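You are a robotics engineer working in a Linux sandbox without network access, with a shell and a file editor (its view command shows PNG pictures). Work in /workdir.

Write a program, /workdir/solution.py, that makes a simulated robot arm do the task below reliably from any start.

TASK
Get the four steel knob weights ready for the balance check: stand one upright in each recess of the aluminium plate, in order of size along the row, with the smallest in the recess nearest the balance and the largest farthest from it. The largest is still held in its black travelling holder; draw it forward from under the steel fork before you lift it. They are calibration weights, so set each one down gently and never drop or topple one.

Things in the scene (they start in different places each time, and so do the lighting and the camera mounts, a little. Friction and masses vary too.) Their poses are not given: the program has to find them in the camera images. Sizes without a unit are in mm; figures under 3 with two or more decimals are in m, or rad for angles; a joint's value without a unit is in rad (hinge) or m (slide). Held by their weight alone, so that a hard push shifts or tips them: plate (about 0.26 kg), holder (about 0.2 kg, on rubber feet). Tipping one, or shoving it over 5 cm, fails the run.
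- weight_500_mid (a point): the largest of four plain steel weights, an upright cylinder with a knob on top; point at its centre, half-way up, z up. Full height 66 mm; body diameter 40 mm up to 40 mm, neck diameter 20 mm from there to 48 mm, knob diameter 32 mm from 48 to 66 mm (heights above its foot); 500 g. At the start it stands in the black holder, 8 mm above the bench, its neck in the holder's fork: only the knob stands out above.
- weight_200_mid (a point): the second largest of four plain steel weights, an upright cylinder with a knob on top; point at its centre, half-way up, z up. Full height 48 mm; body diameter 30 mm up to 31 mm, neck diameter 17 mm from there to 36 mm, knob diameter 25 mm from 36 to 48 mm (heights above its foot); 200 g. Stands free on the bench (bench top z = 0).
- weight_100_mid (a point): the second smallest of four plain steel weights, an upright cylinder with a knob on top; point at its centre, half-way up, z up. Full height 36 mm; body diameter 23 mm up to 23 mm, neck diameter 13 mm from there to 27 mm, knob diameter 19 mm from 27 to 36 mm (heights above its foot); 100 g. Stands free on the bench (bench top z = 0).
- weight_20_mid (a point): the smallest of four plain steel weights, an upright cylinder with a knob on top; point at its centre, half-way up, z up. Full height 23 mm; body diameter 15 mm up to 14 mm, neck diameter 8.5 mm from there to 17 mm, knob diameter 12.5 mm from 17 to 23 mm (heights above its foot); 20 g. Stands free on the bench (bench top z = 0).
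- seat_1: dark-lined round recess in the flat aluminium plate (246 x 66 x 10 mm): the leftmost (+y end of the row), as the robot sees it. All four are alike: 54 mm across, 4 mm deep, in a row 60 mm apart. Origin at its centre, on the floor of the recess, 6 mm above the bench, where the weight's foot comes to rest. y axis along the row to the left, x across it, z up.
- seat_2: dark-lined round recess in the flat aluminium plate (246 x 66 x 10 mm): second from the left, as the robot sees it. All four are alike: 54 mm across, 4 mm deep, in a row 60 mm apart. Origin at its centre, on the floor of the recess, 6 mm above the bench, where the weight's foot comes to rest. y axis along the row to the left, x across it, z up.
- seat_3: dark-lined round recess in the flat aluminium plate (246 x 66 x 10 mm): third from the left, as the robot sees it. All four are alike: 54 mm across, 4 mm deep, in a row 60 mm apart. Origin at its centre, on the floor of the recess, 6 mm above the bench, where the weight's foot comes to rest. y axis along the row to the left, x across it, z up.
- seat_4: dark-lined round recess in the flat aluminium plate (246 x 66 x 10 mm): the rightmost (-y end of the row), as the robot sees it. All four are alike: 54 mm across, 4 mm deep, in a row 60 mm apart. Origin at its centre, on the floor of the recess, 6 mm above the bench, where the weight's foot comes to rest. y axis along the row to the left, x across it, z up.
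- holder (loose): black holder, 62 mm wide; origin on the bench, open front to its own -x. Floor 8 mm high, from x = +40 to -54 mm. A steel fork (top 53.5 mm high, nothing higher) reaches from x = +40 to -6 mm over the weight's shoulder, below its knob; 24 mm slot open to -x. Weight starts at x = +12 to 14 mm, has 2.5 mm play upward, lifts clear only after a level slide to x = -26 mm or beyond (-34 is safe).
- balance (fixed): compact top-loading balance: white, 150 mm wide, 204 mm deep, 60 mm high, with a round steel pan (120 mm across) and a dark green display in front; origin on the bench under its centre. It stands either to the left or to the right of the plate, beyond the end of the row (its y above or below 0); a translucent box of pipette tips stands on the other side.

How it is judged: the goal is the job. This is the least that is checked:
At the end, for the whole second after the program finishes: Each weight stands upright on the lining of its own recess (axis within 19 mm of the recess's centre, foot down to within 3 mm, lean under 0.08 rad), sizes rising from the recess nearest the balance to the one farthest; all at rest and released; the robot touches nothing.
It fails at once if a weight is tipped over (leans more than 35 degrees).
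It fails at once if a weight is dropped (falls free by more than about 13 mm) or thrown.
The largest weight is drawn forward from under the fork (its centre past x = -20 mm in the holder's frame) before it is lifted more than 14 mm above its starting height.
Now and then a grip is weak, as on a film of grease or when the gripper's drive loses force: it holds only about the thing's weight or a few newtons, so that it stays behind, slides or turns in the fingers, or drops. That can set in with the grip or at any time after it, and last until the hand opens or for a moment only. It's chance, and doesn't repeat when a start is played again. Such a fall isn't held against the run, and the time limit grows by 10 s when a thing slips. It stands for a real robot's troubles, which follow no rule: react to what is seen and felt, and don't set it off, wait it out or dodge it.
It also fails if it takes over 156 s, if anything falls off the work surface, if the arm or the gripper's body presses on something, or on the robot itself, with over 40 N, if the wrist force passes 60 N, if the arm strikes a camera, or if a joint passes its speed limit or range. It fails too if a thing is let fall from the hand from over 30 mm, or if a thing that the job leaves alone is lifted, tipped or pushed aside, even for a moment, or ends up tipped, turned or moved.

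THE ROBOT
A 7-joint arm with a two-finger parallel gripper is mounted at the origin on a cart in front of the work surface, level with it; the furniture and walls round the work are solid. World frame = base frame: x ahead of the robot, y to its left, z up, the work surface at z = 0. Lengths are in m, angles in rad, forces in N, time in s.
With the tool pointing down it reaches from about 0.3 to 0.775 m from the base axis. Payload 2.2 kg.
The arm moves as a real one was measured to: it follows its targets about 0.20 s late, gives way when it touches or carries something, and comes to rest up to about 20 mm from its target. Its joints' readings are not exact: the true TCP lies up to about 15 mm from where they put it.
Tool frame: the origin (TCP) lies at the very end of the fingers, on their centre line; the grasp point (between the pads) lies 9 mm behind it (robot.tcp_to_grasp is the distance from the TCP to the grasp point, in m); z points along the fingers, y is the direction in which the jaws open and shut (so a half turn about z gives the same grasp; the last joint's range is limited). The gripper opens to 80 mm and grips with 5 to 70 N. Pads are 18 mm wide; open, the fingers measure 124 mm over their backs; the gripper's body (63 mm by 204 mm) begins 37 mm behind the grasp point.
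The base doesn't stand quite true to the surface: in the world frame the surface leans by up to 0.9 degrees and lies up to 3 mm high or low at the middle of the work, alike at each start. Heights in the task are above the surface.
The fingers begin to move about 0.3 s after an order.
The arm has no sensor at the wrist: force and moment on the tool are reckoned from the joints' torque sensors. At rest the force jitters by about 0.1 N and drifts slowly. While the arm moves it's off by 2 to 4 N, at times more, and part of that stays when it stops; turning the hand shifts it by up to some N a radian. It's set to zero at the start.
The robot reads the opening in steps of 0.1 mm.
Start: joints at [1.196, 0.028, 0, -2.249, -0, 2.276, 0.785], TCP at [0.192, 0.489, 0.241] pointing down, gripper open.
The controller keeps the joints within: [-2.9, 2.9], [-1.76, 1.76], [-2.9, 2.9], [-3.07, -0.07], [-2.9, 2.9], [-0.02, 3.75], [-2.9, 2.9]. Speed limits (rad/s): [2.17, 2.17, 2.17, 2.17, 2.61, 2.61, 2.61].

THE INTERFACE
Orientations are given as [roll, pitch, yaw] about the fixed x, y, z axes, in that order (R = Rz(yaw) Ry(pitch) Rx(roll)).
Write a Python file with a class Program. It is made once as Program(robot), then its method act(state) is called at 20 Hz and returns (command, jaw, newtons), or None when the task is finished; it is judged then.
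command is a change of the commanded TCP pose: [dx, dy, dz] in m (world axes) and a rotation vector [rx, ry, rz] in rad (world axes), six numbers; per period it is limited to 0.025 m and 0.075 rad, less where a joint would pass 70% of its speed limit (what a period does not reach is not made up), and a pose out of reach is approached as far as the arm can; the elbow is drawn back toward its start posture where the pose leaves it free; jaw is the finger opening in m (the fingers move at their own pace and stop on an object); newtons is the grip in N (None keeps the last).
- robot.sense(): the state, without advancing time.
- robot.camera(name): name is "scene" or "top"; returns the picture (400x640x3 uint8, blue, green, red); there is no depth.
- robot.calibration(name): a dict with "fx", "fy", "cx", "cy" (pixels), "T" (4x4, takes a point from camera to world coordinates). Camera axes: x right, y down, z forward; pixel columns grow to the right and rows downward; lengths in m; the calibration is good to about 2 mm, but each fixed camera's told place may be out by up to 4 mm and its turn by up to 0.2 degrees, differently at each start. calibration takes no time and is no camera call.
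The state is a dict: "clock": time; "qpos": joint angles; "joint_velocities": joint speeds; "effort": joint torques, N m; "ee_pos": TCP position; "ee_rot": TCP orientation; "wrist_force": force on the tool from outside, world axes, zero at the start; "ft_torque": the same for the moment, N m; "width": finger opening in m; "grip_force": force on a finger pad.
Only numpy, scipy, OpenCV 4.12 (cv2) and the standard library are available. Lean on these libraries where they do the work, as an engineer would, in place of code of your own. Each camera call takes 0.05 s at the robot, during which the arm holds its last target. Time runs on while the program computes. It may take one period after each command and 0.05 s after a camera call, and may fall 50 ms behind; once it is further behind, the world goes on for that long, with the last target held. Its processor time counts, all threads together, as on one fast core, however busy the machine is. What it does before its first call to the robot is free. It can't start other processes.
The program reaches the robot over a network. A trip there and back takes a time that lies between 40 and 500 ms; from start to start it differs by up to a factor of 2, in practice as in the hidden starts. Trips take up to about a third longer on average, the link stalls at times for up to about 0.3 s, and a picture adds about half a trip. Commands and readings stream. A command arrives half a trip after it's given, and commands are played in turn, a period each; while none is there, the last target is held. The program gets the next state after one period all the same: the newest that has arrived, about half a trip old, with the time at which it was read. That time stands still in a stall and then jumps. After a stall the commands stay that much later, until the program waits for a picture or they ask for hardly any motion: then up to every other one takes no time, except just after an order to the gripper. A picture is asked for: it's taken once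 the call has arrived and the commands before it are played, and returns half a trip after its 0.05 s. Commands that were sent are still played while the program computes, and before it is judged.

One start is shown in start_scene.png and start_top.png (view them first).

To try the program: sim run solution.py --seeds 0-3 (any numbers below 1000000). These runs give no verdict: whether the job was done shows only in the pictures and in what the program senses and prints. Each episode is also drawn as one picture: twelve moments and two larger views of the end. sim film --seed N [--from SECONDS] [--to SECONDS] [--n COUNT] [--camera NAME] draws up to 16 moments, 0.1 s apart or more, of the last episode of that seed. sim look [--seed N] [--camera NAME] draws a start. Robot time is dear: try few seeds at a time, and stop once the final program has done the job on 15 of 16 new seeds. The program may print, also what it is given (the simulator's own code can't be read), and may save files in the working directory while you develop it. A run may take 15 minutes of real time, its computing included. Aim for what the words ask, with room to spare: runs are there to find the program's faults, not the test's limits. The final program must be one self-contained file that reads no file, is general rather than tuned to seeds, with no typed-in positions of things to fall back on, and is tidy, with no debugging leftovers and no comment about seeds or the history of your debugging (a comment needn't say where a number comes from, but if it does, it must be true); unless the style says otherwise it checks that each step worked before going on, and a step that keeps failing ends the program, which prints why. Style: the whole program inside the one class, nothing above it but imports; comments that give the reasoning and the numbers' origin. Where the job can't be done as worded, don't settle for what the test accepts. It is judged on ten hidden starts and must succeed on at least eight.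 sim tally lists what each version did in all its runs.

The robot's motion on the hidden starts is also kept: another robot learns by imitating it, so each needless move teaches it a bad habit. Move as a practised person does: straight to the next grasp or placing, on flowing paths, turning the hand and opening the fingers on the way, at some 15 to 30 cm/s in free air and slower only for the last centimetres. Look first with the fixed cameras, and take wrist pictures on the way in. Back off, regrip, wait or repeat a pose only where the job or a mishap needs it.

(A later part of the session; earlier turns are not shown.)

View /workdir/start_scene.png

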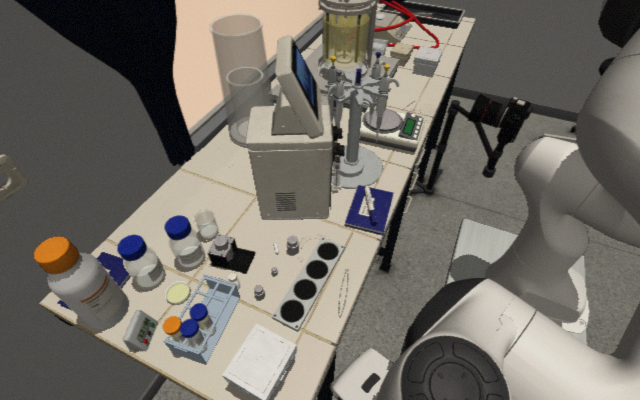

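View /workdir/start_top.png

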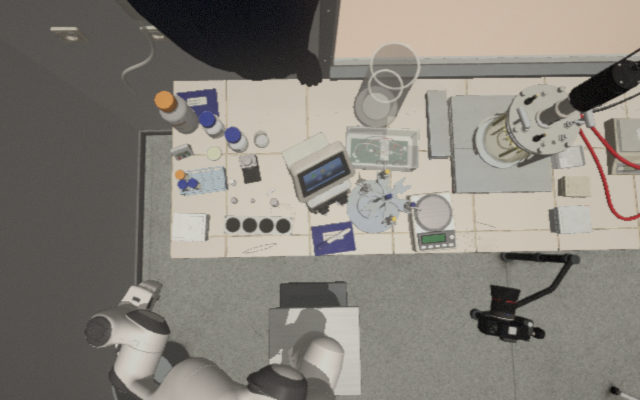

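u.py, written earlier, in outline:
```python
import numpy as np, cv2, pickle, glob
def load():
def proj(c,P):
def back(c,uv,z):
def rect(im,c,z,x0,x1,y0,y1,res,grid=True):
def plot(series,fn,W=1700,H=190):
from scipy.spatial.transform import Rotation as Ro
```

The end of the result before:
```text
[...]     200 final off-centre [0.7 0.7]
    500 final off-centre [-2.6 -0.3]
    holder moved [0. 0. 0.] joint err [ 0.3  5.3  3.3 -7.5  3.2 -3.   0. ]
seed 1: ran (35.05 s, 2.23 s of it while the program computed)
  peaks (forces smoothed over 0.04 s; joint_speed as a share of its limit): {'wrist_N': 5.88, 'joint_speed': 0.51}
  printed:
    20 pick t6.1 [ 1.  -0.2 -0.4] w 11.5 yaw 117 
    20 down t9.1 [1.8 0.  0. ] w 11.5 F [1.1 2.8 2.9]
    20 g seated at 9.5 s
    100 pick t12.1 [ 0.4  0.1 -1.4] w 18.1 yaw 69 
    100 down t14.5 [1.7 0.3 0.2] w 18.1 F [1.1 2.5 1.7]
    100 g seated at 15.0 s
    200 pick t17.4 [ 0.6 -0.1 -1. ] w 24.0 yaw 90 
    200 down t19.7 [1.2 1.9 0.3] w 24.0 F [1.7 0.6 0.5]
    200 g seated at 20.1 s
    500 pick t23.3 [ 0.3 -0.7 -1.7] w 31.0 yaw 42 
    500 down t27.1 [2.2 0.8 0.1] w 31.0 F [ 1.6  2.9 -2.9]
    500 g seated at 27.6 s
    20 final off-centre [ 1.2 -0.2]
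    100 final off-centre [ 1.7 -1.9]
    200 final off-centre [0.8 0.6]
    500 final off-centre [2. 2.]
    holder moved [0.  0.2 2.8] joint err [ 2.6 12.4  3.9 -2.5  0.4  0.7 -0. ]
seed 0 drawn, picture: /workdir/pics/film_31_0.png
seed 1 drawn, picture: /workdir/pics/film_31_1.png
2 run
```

```bash
cd /workdir; cat > pl.py <<'E'
import sys
from u import *
f=sorted(glob.glob('ex/r_*%s*'%sys.argv[1]))[-1];log,P=pickle.load(open(f,'rb'));a,b=map(float,sys.argv[2:4])
log=[l for l in log if a<l[0]['clock']<b]
t=np.array([l[0]['clock'] for l in log]);tg=np.array([l[3][:3] for l in log])*1000;p=np.array([l[4] for l in log])*1000
plot([('x',t,np.c_[p[:,0],tg[:,0]]),('y',t,np.c_[p[:,1],tg[:,1]]),('z',t,np.clip(np.c_[p[:,2],tg[:,2]],0,115)),('err',t[8:],np.clip(p[8:]-tg[:-8],-8,8)),('F',t,[l[0]['wrist_force'] for l in log]),('w,grip',t,[[l[0]['width']*1000,l[0]['grip_force'],l[6]*1000] for l in log]),('tilt',t,[Ro.from_euler('xyz',l[0]['ee_rot']).as_matrix()[:2,2]*1000 for l in log])],'/tmp/a.png',H=170)
E
python3 pl.py 0.2417 0 32
```

View /tmp/a.png

View /workdir/pics/film_31_0.png

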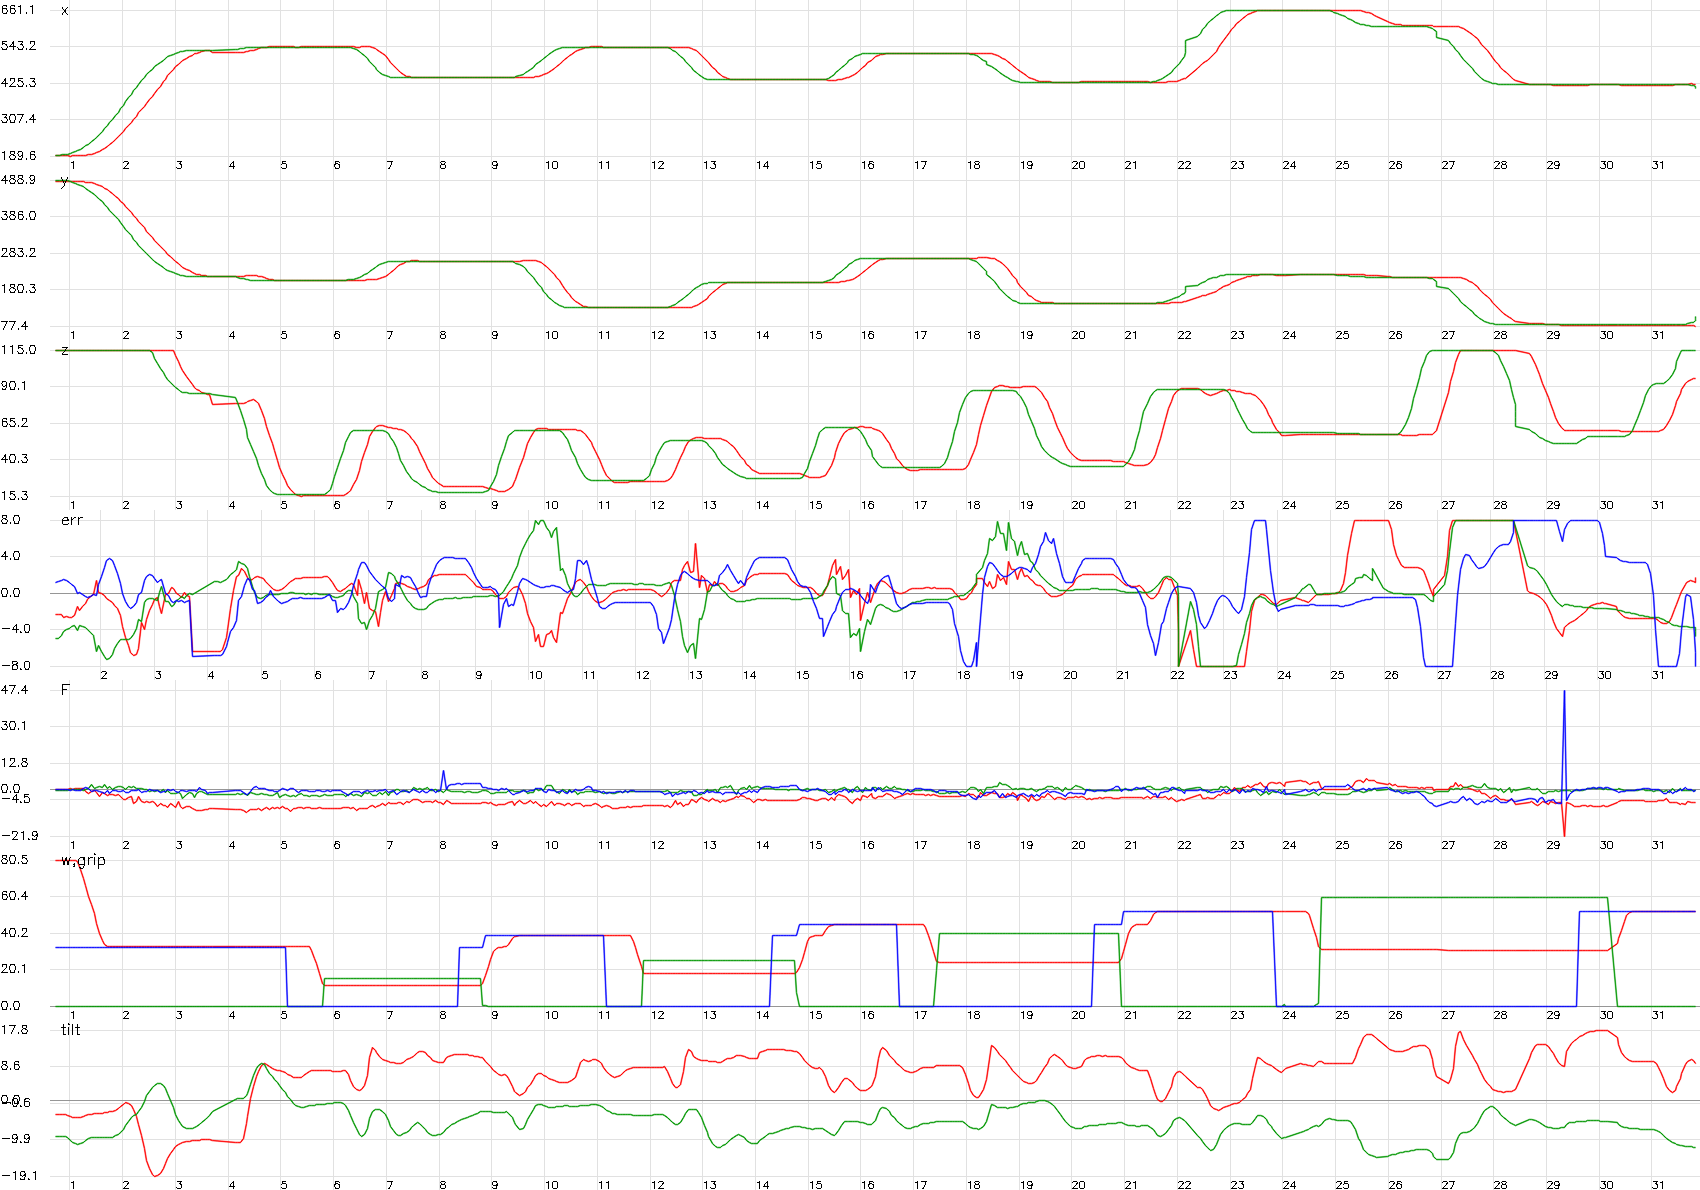

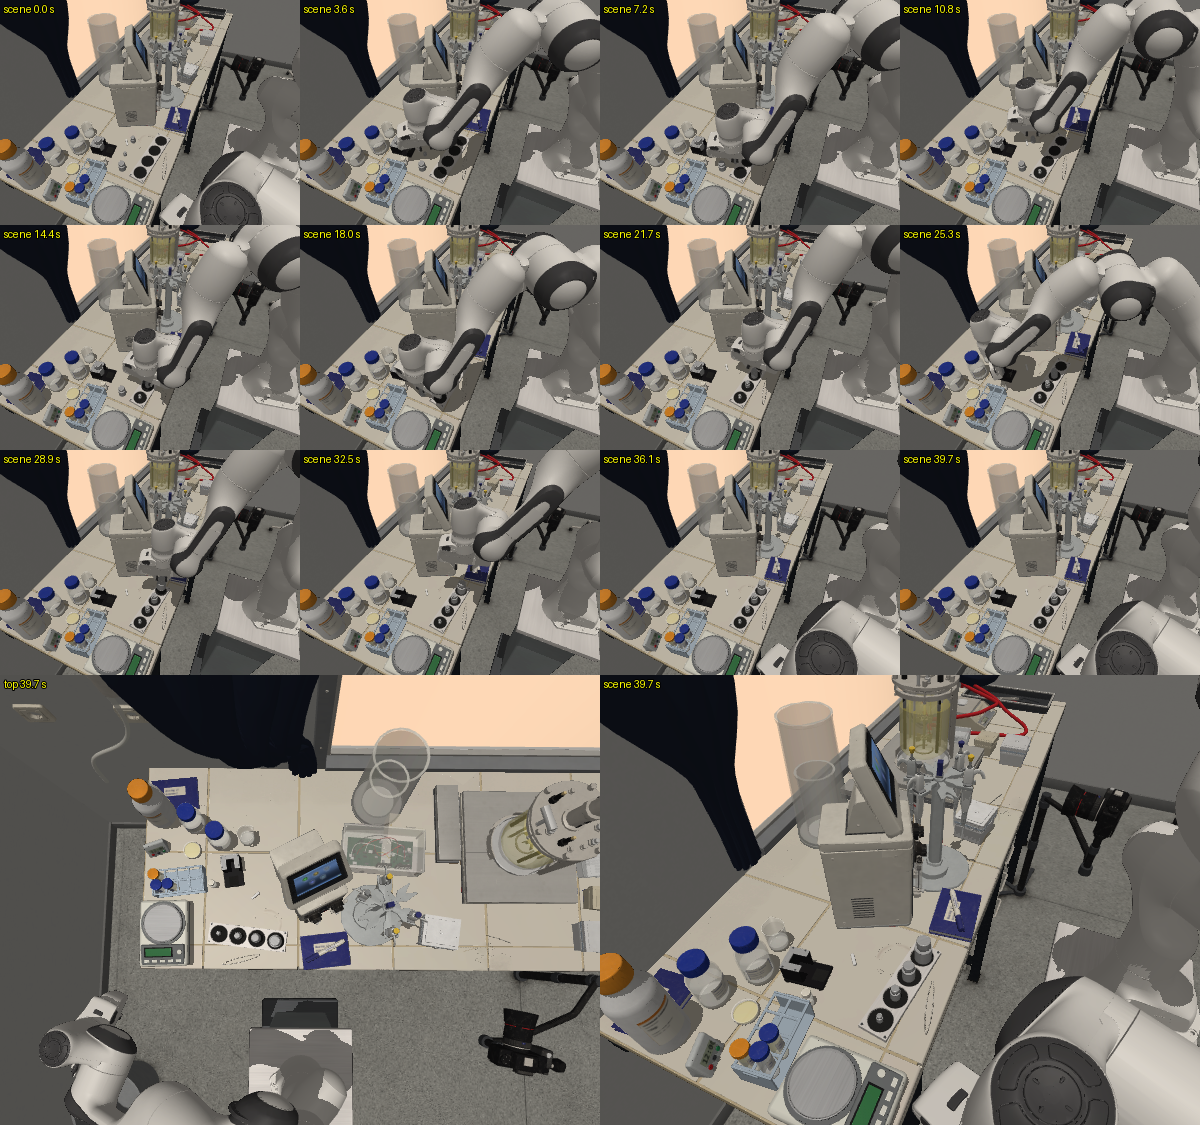

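```bash
cd /workdir; python3 - <<'E'
from u import *
np.set_printoptions(suppress=True,precision=1,linewidth=200)
for k in('0.2417','0.2571'):
  log,P=pickle.load(open(sorted(glob.glob('ex/r_*%s*'%k))[-1],'rb'))
  L=[l for l in log if l[0]['grip_force']>45]
  for l in L[::2]: s=l[0];print(round(s['clock'],2),l[3][:3]*1000,l[4]*1000,s['wrist_force'],s['ft_torque']*10,round(s['width']*1000,2),round(s['grip_force'],1),l[5]*1000)
  print()
E
```

```text
24.73 [661.  222.2  58.5] [660.9 222.   57.2] [ 0.7 -1.3  0. ] [-2.2 -0.2 -0.1] 31.0 59.9 [ 0.   0.1 -0. ]
24.83 [660.  222.1  58.5] [660.9 222.1  57.1] [ 0.2 -1.6  1.8] [-3.6  0.2 -0.4] 31.0 59.9 [ 0.   0.1 -0. ]
24.93 [656.8 221.6  58.4] [660.9 222.1  57.1] [ 0.3 -1.6  1.5] [-3.7 -0.1 -0.5] 31.0 59.9 [ 0.   0.1 -0. ]
25.04 [651.2 220.9  58.3] [661.  222.2  57.1] [ 0.4 -2.2  1.7] [-4.5  0.1 -0.4] 31.0 59.9 [ 0.   0.1 -0. ]
25.13 [643.6 219.8  58.2] [661.  222.2  57.1] [ 0.4 -2.   1.7] [-4.3  0.2 -0.5] 31.0 59.9 [ 0.   0.1 -0. ]
25.23 [634.8 218.7  58. ] [661.  222.2  57. ] [ 0.4 -2.1  2.7] [-4.   0.2 -0.5] 31.0 59.9 [ 0.   0.1 -0. ]
25.32 [626.1 217.5  57.8] [661.  222.2  57.1] [ 1.8 -0.5  0.5] [-1.1 -2.6 -0.7] 31.0 59.9 [ 0.   0.1 -0. ]
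25.44 [618.4 216.5  57.7] [660.1 222.   57.1] [ 4.7 -0.  -0.2] [ 0.3 -8.1 -1.4] 31.0 59.9 [ 0.   0.1 -0. ]
25.53 [612.8 215.7  57.6] [657.2 221.6  57.2] [ 3.6 -1.1  0.8] [-1.2 -6.2 -0.7] 31.0 59.9 [ 0.   0.1 -0. ]
25.62 [609.6 215.3  57.5] [652.2 220.6  57.2] [ 4.3 -0.4  0.6] [ 0.3 -7.2 -1.1] 31.0 59.9 [ 0.   0.1 -0. ]
25.73 [608.6 215.1  57.5] [644.2 219.1  57.2] [4.3 0.6 0.6] [ 1.9 -7.4 -1.4] 31.0 59.9 [ 0.  0. -0.]
25.78 [608.5 215.1  57.5] [640.1 218.3  57.1] [ 3.6 -0.2  0.8] [ 0.3 -5.8 -0.8] 31.0 59.9 [ 0.  0. -0.]
25.78 [608.5 215.1  57.5] [640.1 218.3  57.1] [ 3.6 -0.2  0.8] [ 0.3 -5.8 -0.8] 31.0 59.9 [ 0.  0. -0.]
26.02 [608.5 215.1  57.5] [621.1 215.6  57. ] [2.9 1.2 0.3] [ 2.5 -5.3 -1.2] 31.0 59.9 [ 0.  0. -0.]
26.13 [608.5 215.1  57.5] [615.5 215.2  57. ] [ 2.5 -0.9 -0.9] [-1.5 -5.1 -0.4] 31.0 59.9 [ 0.  0. -0.]
26.23 [608.5 215.1  58.6] [612.7 215.1  57. ] [ 1.5 -0.5 -1.4] [-0.7 -3.4 -0.2] 31.0 59.9 [-0.2  0.  -0. ]
26.33 [608.5 215.1  64.3] [611.6 215.   57. ] [ 1.5 -0.4 -1.4] [-1.  -3.3 -0. ] 31.0 59.9 [-0.6  0.1 -0. ]
26.43 [608.5 215.1  75.2] [611.3 215.   57. ] [ 1.2 -0.8 -1.1] [-1.5 -2.7  0.3] 31.0 59.9 [-0.9  0.1 -0. ]
26.53 [608.5 215.1  89. ] [611.3 215.   57. ] [ 1.2 -0.7 -0.9] [-1.1 -2.4  0.1] 31.0 59.9 [-1.3  0.1 -0. ]
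26.63 [608.4 215.  102.2] [611.3 215.   57. ] [ 1.  -0.9 -2.2] [-1.6 -2.2  0.3] 31.0 60.0 [-1.7  0.1 -0. ]
26.73 [606.6 213.7 111.2] [611.  214.9  57.1] [ 1.  -1.2 -4.6] [-2.6 -2.1  0.3] 31.0 60.0 [-2.1  0.1 -0. ]
26.83 [601.7 210.2 114.9] [609.5 214.6  57.6] [ 1.1 -1.8 -6.5] [-3.5 -2.1  0.2] 31.0 60.0 [-2.3  0.1 -0. ]
26.92 [592.9 203.9 115.2] [608.2 214.2  60.4] [ 0.4 -0.9 -7.7] [-2.1 -1.3  0. ] 31.0 60.0 [-2.3  0.1 -0. ]
26.92 [580.1 194.8 115.2] [608.2 214.2  60.4] [ 0.4 -0.9 -7.7] [-2.1 -1.3  0. ] 31.0 60.0 [-2.3  0.1 -0. ]
27.13 [563.6 183.1 115.2] [608.5 214.6  85.7] [ 0.4 -0.7 -6.2] [-1.6 -1.   0.1] 30.86 60.0 [-1.9  0.1 -0. ]
27.23 [544.4 169.4 115.2] [608.5 214.7 100.4] [ 1.8  0.4 -6. ] [-0.2 -3.5 -0.8] 30.86 60.0 [-1.5  0.1 -0. ]
27.33 [523.4 154.4 115.2] [606.9 214.  111.8] [ 1.5  0.9 -5.4] [ 0.4 -3.1 -0.4] 30.86 60.0 [-1.2  0.1 -0. ]
27.43 [501.8 139.1 115.2] [600.1 210.6 117.7] [ 1.4  1.1 -3.2] [ 1.7 -1.5 -0.5] 30.86 60.0 [-1.  0. -0.]
27.53 [481.1 124.3 115.2] [589.7 204.  119.4] [ 0.6  1.4 -3.9] [ 1.9 -0.4 -0.4] 30.86 60.0 [-0.8  0.  -0. ]
27.63 [462.3 110.9 115.2] [575.9 194.2 118.9] [-0.3  1.6 -6.4] [ 1.4  0.  -0.1] 30.86 60.0 [-0.7  0.  -0. ]
27.73 [446.5  99.6 115.2] [558.8 181.5 118. ] [-0.5  1.  -6.4] [0.7 0.2 0. ] 30.86 60.0 [-0.5  0.  -0. ]
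27.83 [434.4  91.  115.2] [539.  166.9 117.9] [-1.6  3.  -6.1] [ 4.2  1.9 -0.9] 30.86 60.0 [-0.4  0.  -0. ]
27.93 [426.4  85.3 115.1] [517.9 151.1 118.6] [-3.9  0.6 -5.5] [0.6 5.9 0.4] 30.86 60.0 [-0.3  0.  -0. ]
28.04 [422.2  82.2 113.4] [494.7 133.8 119.5] [-2.4  0.8 -4.3] [ 1.2  4.2 -0.1] 30.86 60.0 [-0.3  0.  -0. ]
28.13 [420.8  81.3 108. ] [476.1 120.1 120.2] [-4.5  0.7 -5.9] [ 0.6  6.6 -0. ] 30.86 60.0 [-0.2  0.  -0. ]
28.23 [420.7  81.2  99.2] [457.9 107.3 120.5] [-5.  -0.4 -5.8] [-1.   7.6  0.3] 30.86 60.0 [-0.2  0.  -0. ]
28.33 [420.7  81.2  88.3] [442.8  97.4 120.4] [-4.4 -1.2 -4.2] [-2.4  7.5  0.5] 30.86 60.0 [-0.2  0.  -0. ]
28.42 [420.7  81.2  77.6] [433.2  91.5 120. ] [-6.8 -0.4 -5.4] [-1.1 10.4  0.2] 30.86 60.0 [-0.2  0.  -0. ]
28.42 [420.7  81.2  68.6] [433.2  91.5 120. ] [-6.8 -0.4 -5.4] [-1.1 10.4  0.2] 30.86 60.0 [-0.4 -0.3 -0. ]
28.42 [420.7  81.2  62.5] [433.2  91.5 120. ] [-6.8 -0.4 -5.4] [-1.1 10.4  0.2] 30.86 60.0 [-0.9 -0.8 -0. ]
28.73 [420.7  81.2  59.1] [420.7  84.1 110.4] [-5.7  0.4 -4.2] [ 0.2  9.5 -0.3] 30.86 60.0 [-0.9 -1.2 -0. ]
28.83 [420.7  81.2  56.6] [420.6  83.8 101.8] [-7.3  0.4 -5.8] [ 0.2 12.2 -0.2] 30.86 60.0 [-0.9 -1.5 -0. ]
28.93 [420.7  81.2  54.3] [420.3  83.1  92.4] [-5.7 -1.8 -3.8] [-3.6 10.3  0.9] 30.86 60.0 [-0.9 -1.8 -0. ]
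29.03 [420.7  81.2  52.5] [419.5  82.2  82.3] [-6.8 -0.6 -5. ] [-1.4 11.8  0.2] 30.86 60.0 [-0.7 -2.  -0. ]
29.13 [420.7  81.2  51.4] [418.2  81.1  72.7] [-6.  -0.8 -4.5] [-1.6 10.4  0.3] 30.86 60.0 [-0.4 -2.  -0. ]
29.23 [420.7  81.2  51.2] [416.9  80.3  65.1] [-6.2 -0.9 -6.3] [-2.1 10.2  0.4] 30.86 60.0 [ 0.1 -1.9 -0. ]
29.33 [420.7  81.2  51.2] [416.   79.7  60. ] [-21.9  -0.4  47.4] [-0.1 45.3 -0.2] 30.86 60.0 [ 0.3 -1.8 -0. ]
29.43 [420.7  81.2  51.2] [417.3  80.   60.1] [-6.6 -0.4 -2. ] [-1.4 12.   0.1] 30.86 60.0 [ 0.3 -1.8 -0. ]
29.53 [420.7  81.2  51.2] [417.6  79.8  60.1] [-7.8 -0.  -0.4] [-1.  14.7 -0.1] 30.86 60.0 [ 0.3 -1.8 -0. ]
29.63 [420.7  81.2  52.4] [418.   79.8  60.1] [-7.8 -0.4 -0.2] [-1.3 14.9  0. ] 30.86 60.0 [ 0.3 -1.8 -0. ]
29.73 [420.7  81.2  54.9] [418.5  79.7  60.1] [-7.2  0.   0.4] [-0.8 14.1 -0.1] 30.86 60.0 [ 0.3 -1.8 -0. ]
29.83 [420.7  81.2  56.1] [419.1  79.6  60.1] [-7.6  0.6  0.7] [ 0.2 14.8 -0.5] 30.86 60.0 [ 0.3 -1.8 -0. ]
29.94 [420.7  81.2  56.1] [419.5  79.6  60.1] [-8.   0.6  0.9] [ 0.2 15.7 -0.3] 30.86 60.0 [ 0.3 -1.8 -0. ]
30.03 [420.7  81.2  56.1] [419.6  79.5  60.1] [-7.8  0.6  1.2] [ 0.2 15.3 -0.3] 30.86 60.0 [ 0.3 -1.8 -0. ]
30.12 [420.7  81.2  56.1] [419.6  79.6  60.1] [-7.7  0.6  0.9] [-0.1 15.2 -0.3] 30.86 60.0 [ 0.3 -1.8 -0. ]
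30.15 [420.7  81.2  56.1] [419.6  79.6  60.1] [-7.7  0.3  1. ] [-0.1 15.1 -0.4] 30.86 60.0 [ 0.3 -1.8 -0. ]

23.26 [644.4 203.4  58.5] [644.7 202.7  56.8] [-2.8 -0.2  1.9] [-0.1  3.5  0.7] 31.0 60.0 [ 0.  -0.1 -0. ]
23.36 [643.3 203.5  58.5] [644.7 202.7  56.8] [-3.3 -1.   2.9] [-3.  3.  1.] 31.0 60.0 [ 0.  -0.1 -0. ]
23.46 [640.1 203.6  58.4] [644.8 202.7  56.8] [-3.4 -1.1  3.5] [-3.2  3.6  0.9] 31.0 60.0 [ 0.  -0.1 -0. ]
24.16 [592.6 206.2  57.5] [615.5 203.3  56.8] [-0.2  0.8  1.6] [ 1.1 -3.1  1.2] 31.0 60.0 [ 0. -0. -0.]
24.25 [591.5 206.3  57.5] [608.2 203.9  56.8] [-0.4  0.   0.8] [ 0.3 -2.3  0.8] 31.0 60.0 [ 0. -0. -0.]
24.36 [591.5 206.3  57.5] [601.3 204.6  56.8] [-0.6  0.5 -1.1] [-0.7 -1.1  1.3] 31.0 60.0 [ 0. -0. -0.]
24.44 [591.5 206.3  57.7] [597.6 205.2  56.8] [-0.5  0.4 -0.2] [-0.5 -1.7  1.1] 31.0 60.0 [ 0. -0. -0.]
24.56 [591.5 206.3  60.8] [594.9 205.6  56.8] [ 1.7  0.3 -0.3] [-0.7 -2.3 -0.2] 31.0 60.0 [ 0. -0. -0.]
24.66 [591.5 206.3  67.6] [594.2 205.7  56.8] [ 2.   0.5 -1.1] [-0.3 -2.5 -0.1] 31.0 60.0 [ 0. -0. -0.]
24.75 [591.5 206.3  74.1] [593.8 205.7  56.9] [ 1.3  0.9 -2.8] [-0.1 -1.7  0.2] 31.0 60.0 [ 0.  0. -0.]
24.85 [590.3 205.5  76.8] [592.7 205.7  57.2] [ 0.6 -0.7 -4.9] [-0.2 -0.3 -0.5] 31.0 60.0 [-0.1  0.1 -0. ]
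24.96 [585.6 202.6  76.8] [591.7 205.8  60.1] [ 0.5  1.  -7.1] [-1.   1.3  0.3] 31.0 60.0 [-0.2  0.1 -0. ]
25.06 [576.3 196.8  76.8] [592.3 206.3  66.5] [-0.6  0.3 -6.5] [-0.9  1.3  0.4] 31.0 60.0 [-0.2  0.1 -0. ]
25.16 [562.4 188.   76.8] [592.8 206.5  73.1] [ 0.4  1.1 -4.3] [ 0.6 -1.1  0.5] 31.0 60.0 [-0.4  0.  -0. ]
25.26 [544.6 176.9  76.8] [589.  204.6  77.3] [ 1.2  1.9 -5. ] [ 0.5 -0.7  0.6] 31.0 60.0 [-0.3  0.  -0. ]
25.36 [524.2 164.2  76.8] [580.9 200.   78.9] [ 1.8  2.1 -6.4] [-0.1 -0.2  0.1] 31.0 60.0 [-0.3  0.  -0. ]
25.46 [503.1 150.9  76.8] [568.4 192.5  79.1] [ 1.7  1.1 -5.3] [ 0.3 -0.9 -0.5] 31.0 60.0 [-0.2  0.  -0. ]
25.56 [483.  138.4  76.8] [552.1 182.2  79.1] [ 1.2  1.9 -5.6] [ 0.3 -0.5  0.2] 31.0 60.0 [-0.2  0.  -0. ]
25.66 [465.6 127.5  76.8] [533.2 169.8  79.5] [ 2.2  2.1 -4.6] [ 0.7 -1.  -0.6] 31.0 60.0 [-0.1  0.  -0. ]
25.75 [452.2 119.1  76.8] [514.6 157.5  80.2] [ 2.8  1.7 -5.8] [-0.6 -0.4 -1.4] 31.0 60.0 [-0.1  0.  -0. ]
25.85 [443.6 113.7  76.5] [494.4 144.3  81. ] [ 1.8  1.4 -5.9] [-1.2  0.3 -0.9] 31.0 60.0 [-0.1  0.  -0. ]
25.96 [439.4 111.1  73.7] [474.5 131.4  81.3] [ 3.6  0.9 -4.5] [-0.5 -0.3 -3. ] 31.0 60.0 [-0.1  0.  -0. ]
26.06 [438.5 110.5  68.6] [459.4 121.8  81. ] [ 2.3  1.5 -5.8] [-1.5  0.7 -1.9] 31.0 60.0 [-0.1  0.  -0. ]
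26.16 [438.5 110.5  63.1] [448.7 115.2  80.1] [-0.2  3.5 -4. ] [0.1 1.1 0.3] 31.0 60.0 [-0.1  0.  -0. ]
26.25 [438.5 110.5  59.3] [443.1 112.2  77.3] [ 2.9  2.4 -5.2] [-0.6  0.1 -2.3] 31.0 60.0 [-0.  0. -0.]
26.36 [438.5 110.5  56.8] [439.9 111.5  72.7] [ 2.4  3.7 -5. ] [ 0.5  0.1 -1.8] 31.0 60.0 [-0.  0. -0.]
26.45 [438.5 110.5  54.4] [439.3 111.8  68.2] [ 2.   2.1 -4.4] [ 0.4 -0.8 -1.3] 31.0 60.0 [-0.  0. -0.]
26.56 [438.5 110.5  52.4] [438.4 112.   62.7] [ 2.   2.8 -5. ] [ 0.5 -0.5 -1.3] 31.0 60.0 [-0.  0. -0.]
26.66 [438.5 110.5  51.2] [437.7 111.7  58.6] [ 2.7  2.2 -3.7] [ 1.3 -0.6 -1.9] 31.0 60.0 [ 0.1 -0.1 -0. ]
26.76 [438.5 110.5  50.9] [437.7 111.2  55.7] [ 1.9  1.9 -4.3] [ 0.6 -0.4 -1.5] 31.0 60.0 [ 0.2 -0.2 -0. ]
26.8 [438.5 110.5  50.8] [438.  111.1  54.9] [-1.8  3.2 11. ] [ 3.5  9.2 -2.3] 31.0 60.0 [ 0.2 -0.3 -0. ]
26.95 [438.5 110.5  50.8] [440.2 111.3  55. ] [ 1.6  2.6 -3.4] [-0.8  1.1 -1.3] 31.0 60.0 [ 0.2 -0.3 -0. ]
27.06 [438.5 110.5  50.9] [440.7 111.3  55. ] [ 1.6  2.9 -2.9] [-0.5  1.2 -1.3] 31.0 60.0 [ 0.2 -0.3 -0. ]
27.15 [438.5 110.5  50.9] [440.8 111.3  55. ] [ 1.6  2.3 -3. ] [-0.5  1.3 -1.5] 31.0 60.0 [ 0.2 -0.3 -0. ]
27.26 [438.5 110.5  51. ] [440.8 111.3  55. ] [ 1.5  2.3 -3. ] [-0.6  1.4 -1.5] 31.0 60.0 [ 0.2 -0.3 -0. ]
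27.35 [438.5 110.5  51. ] [440.8 111.3  54.9] [ 1.5  2.6 -2.1] [-0.5  1.6 -1.4] 31.0 60.0 [ 0.2 -0.3 -0. ]
27.46 [438.5 110.5  51. ] [440.8 111.4  54.9] [ 1.6  2.6 -0.4] [-0.8  1.7 -1.4] 31.0 60.0 [ 0.2 -0.3 -0. ]
```

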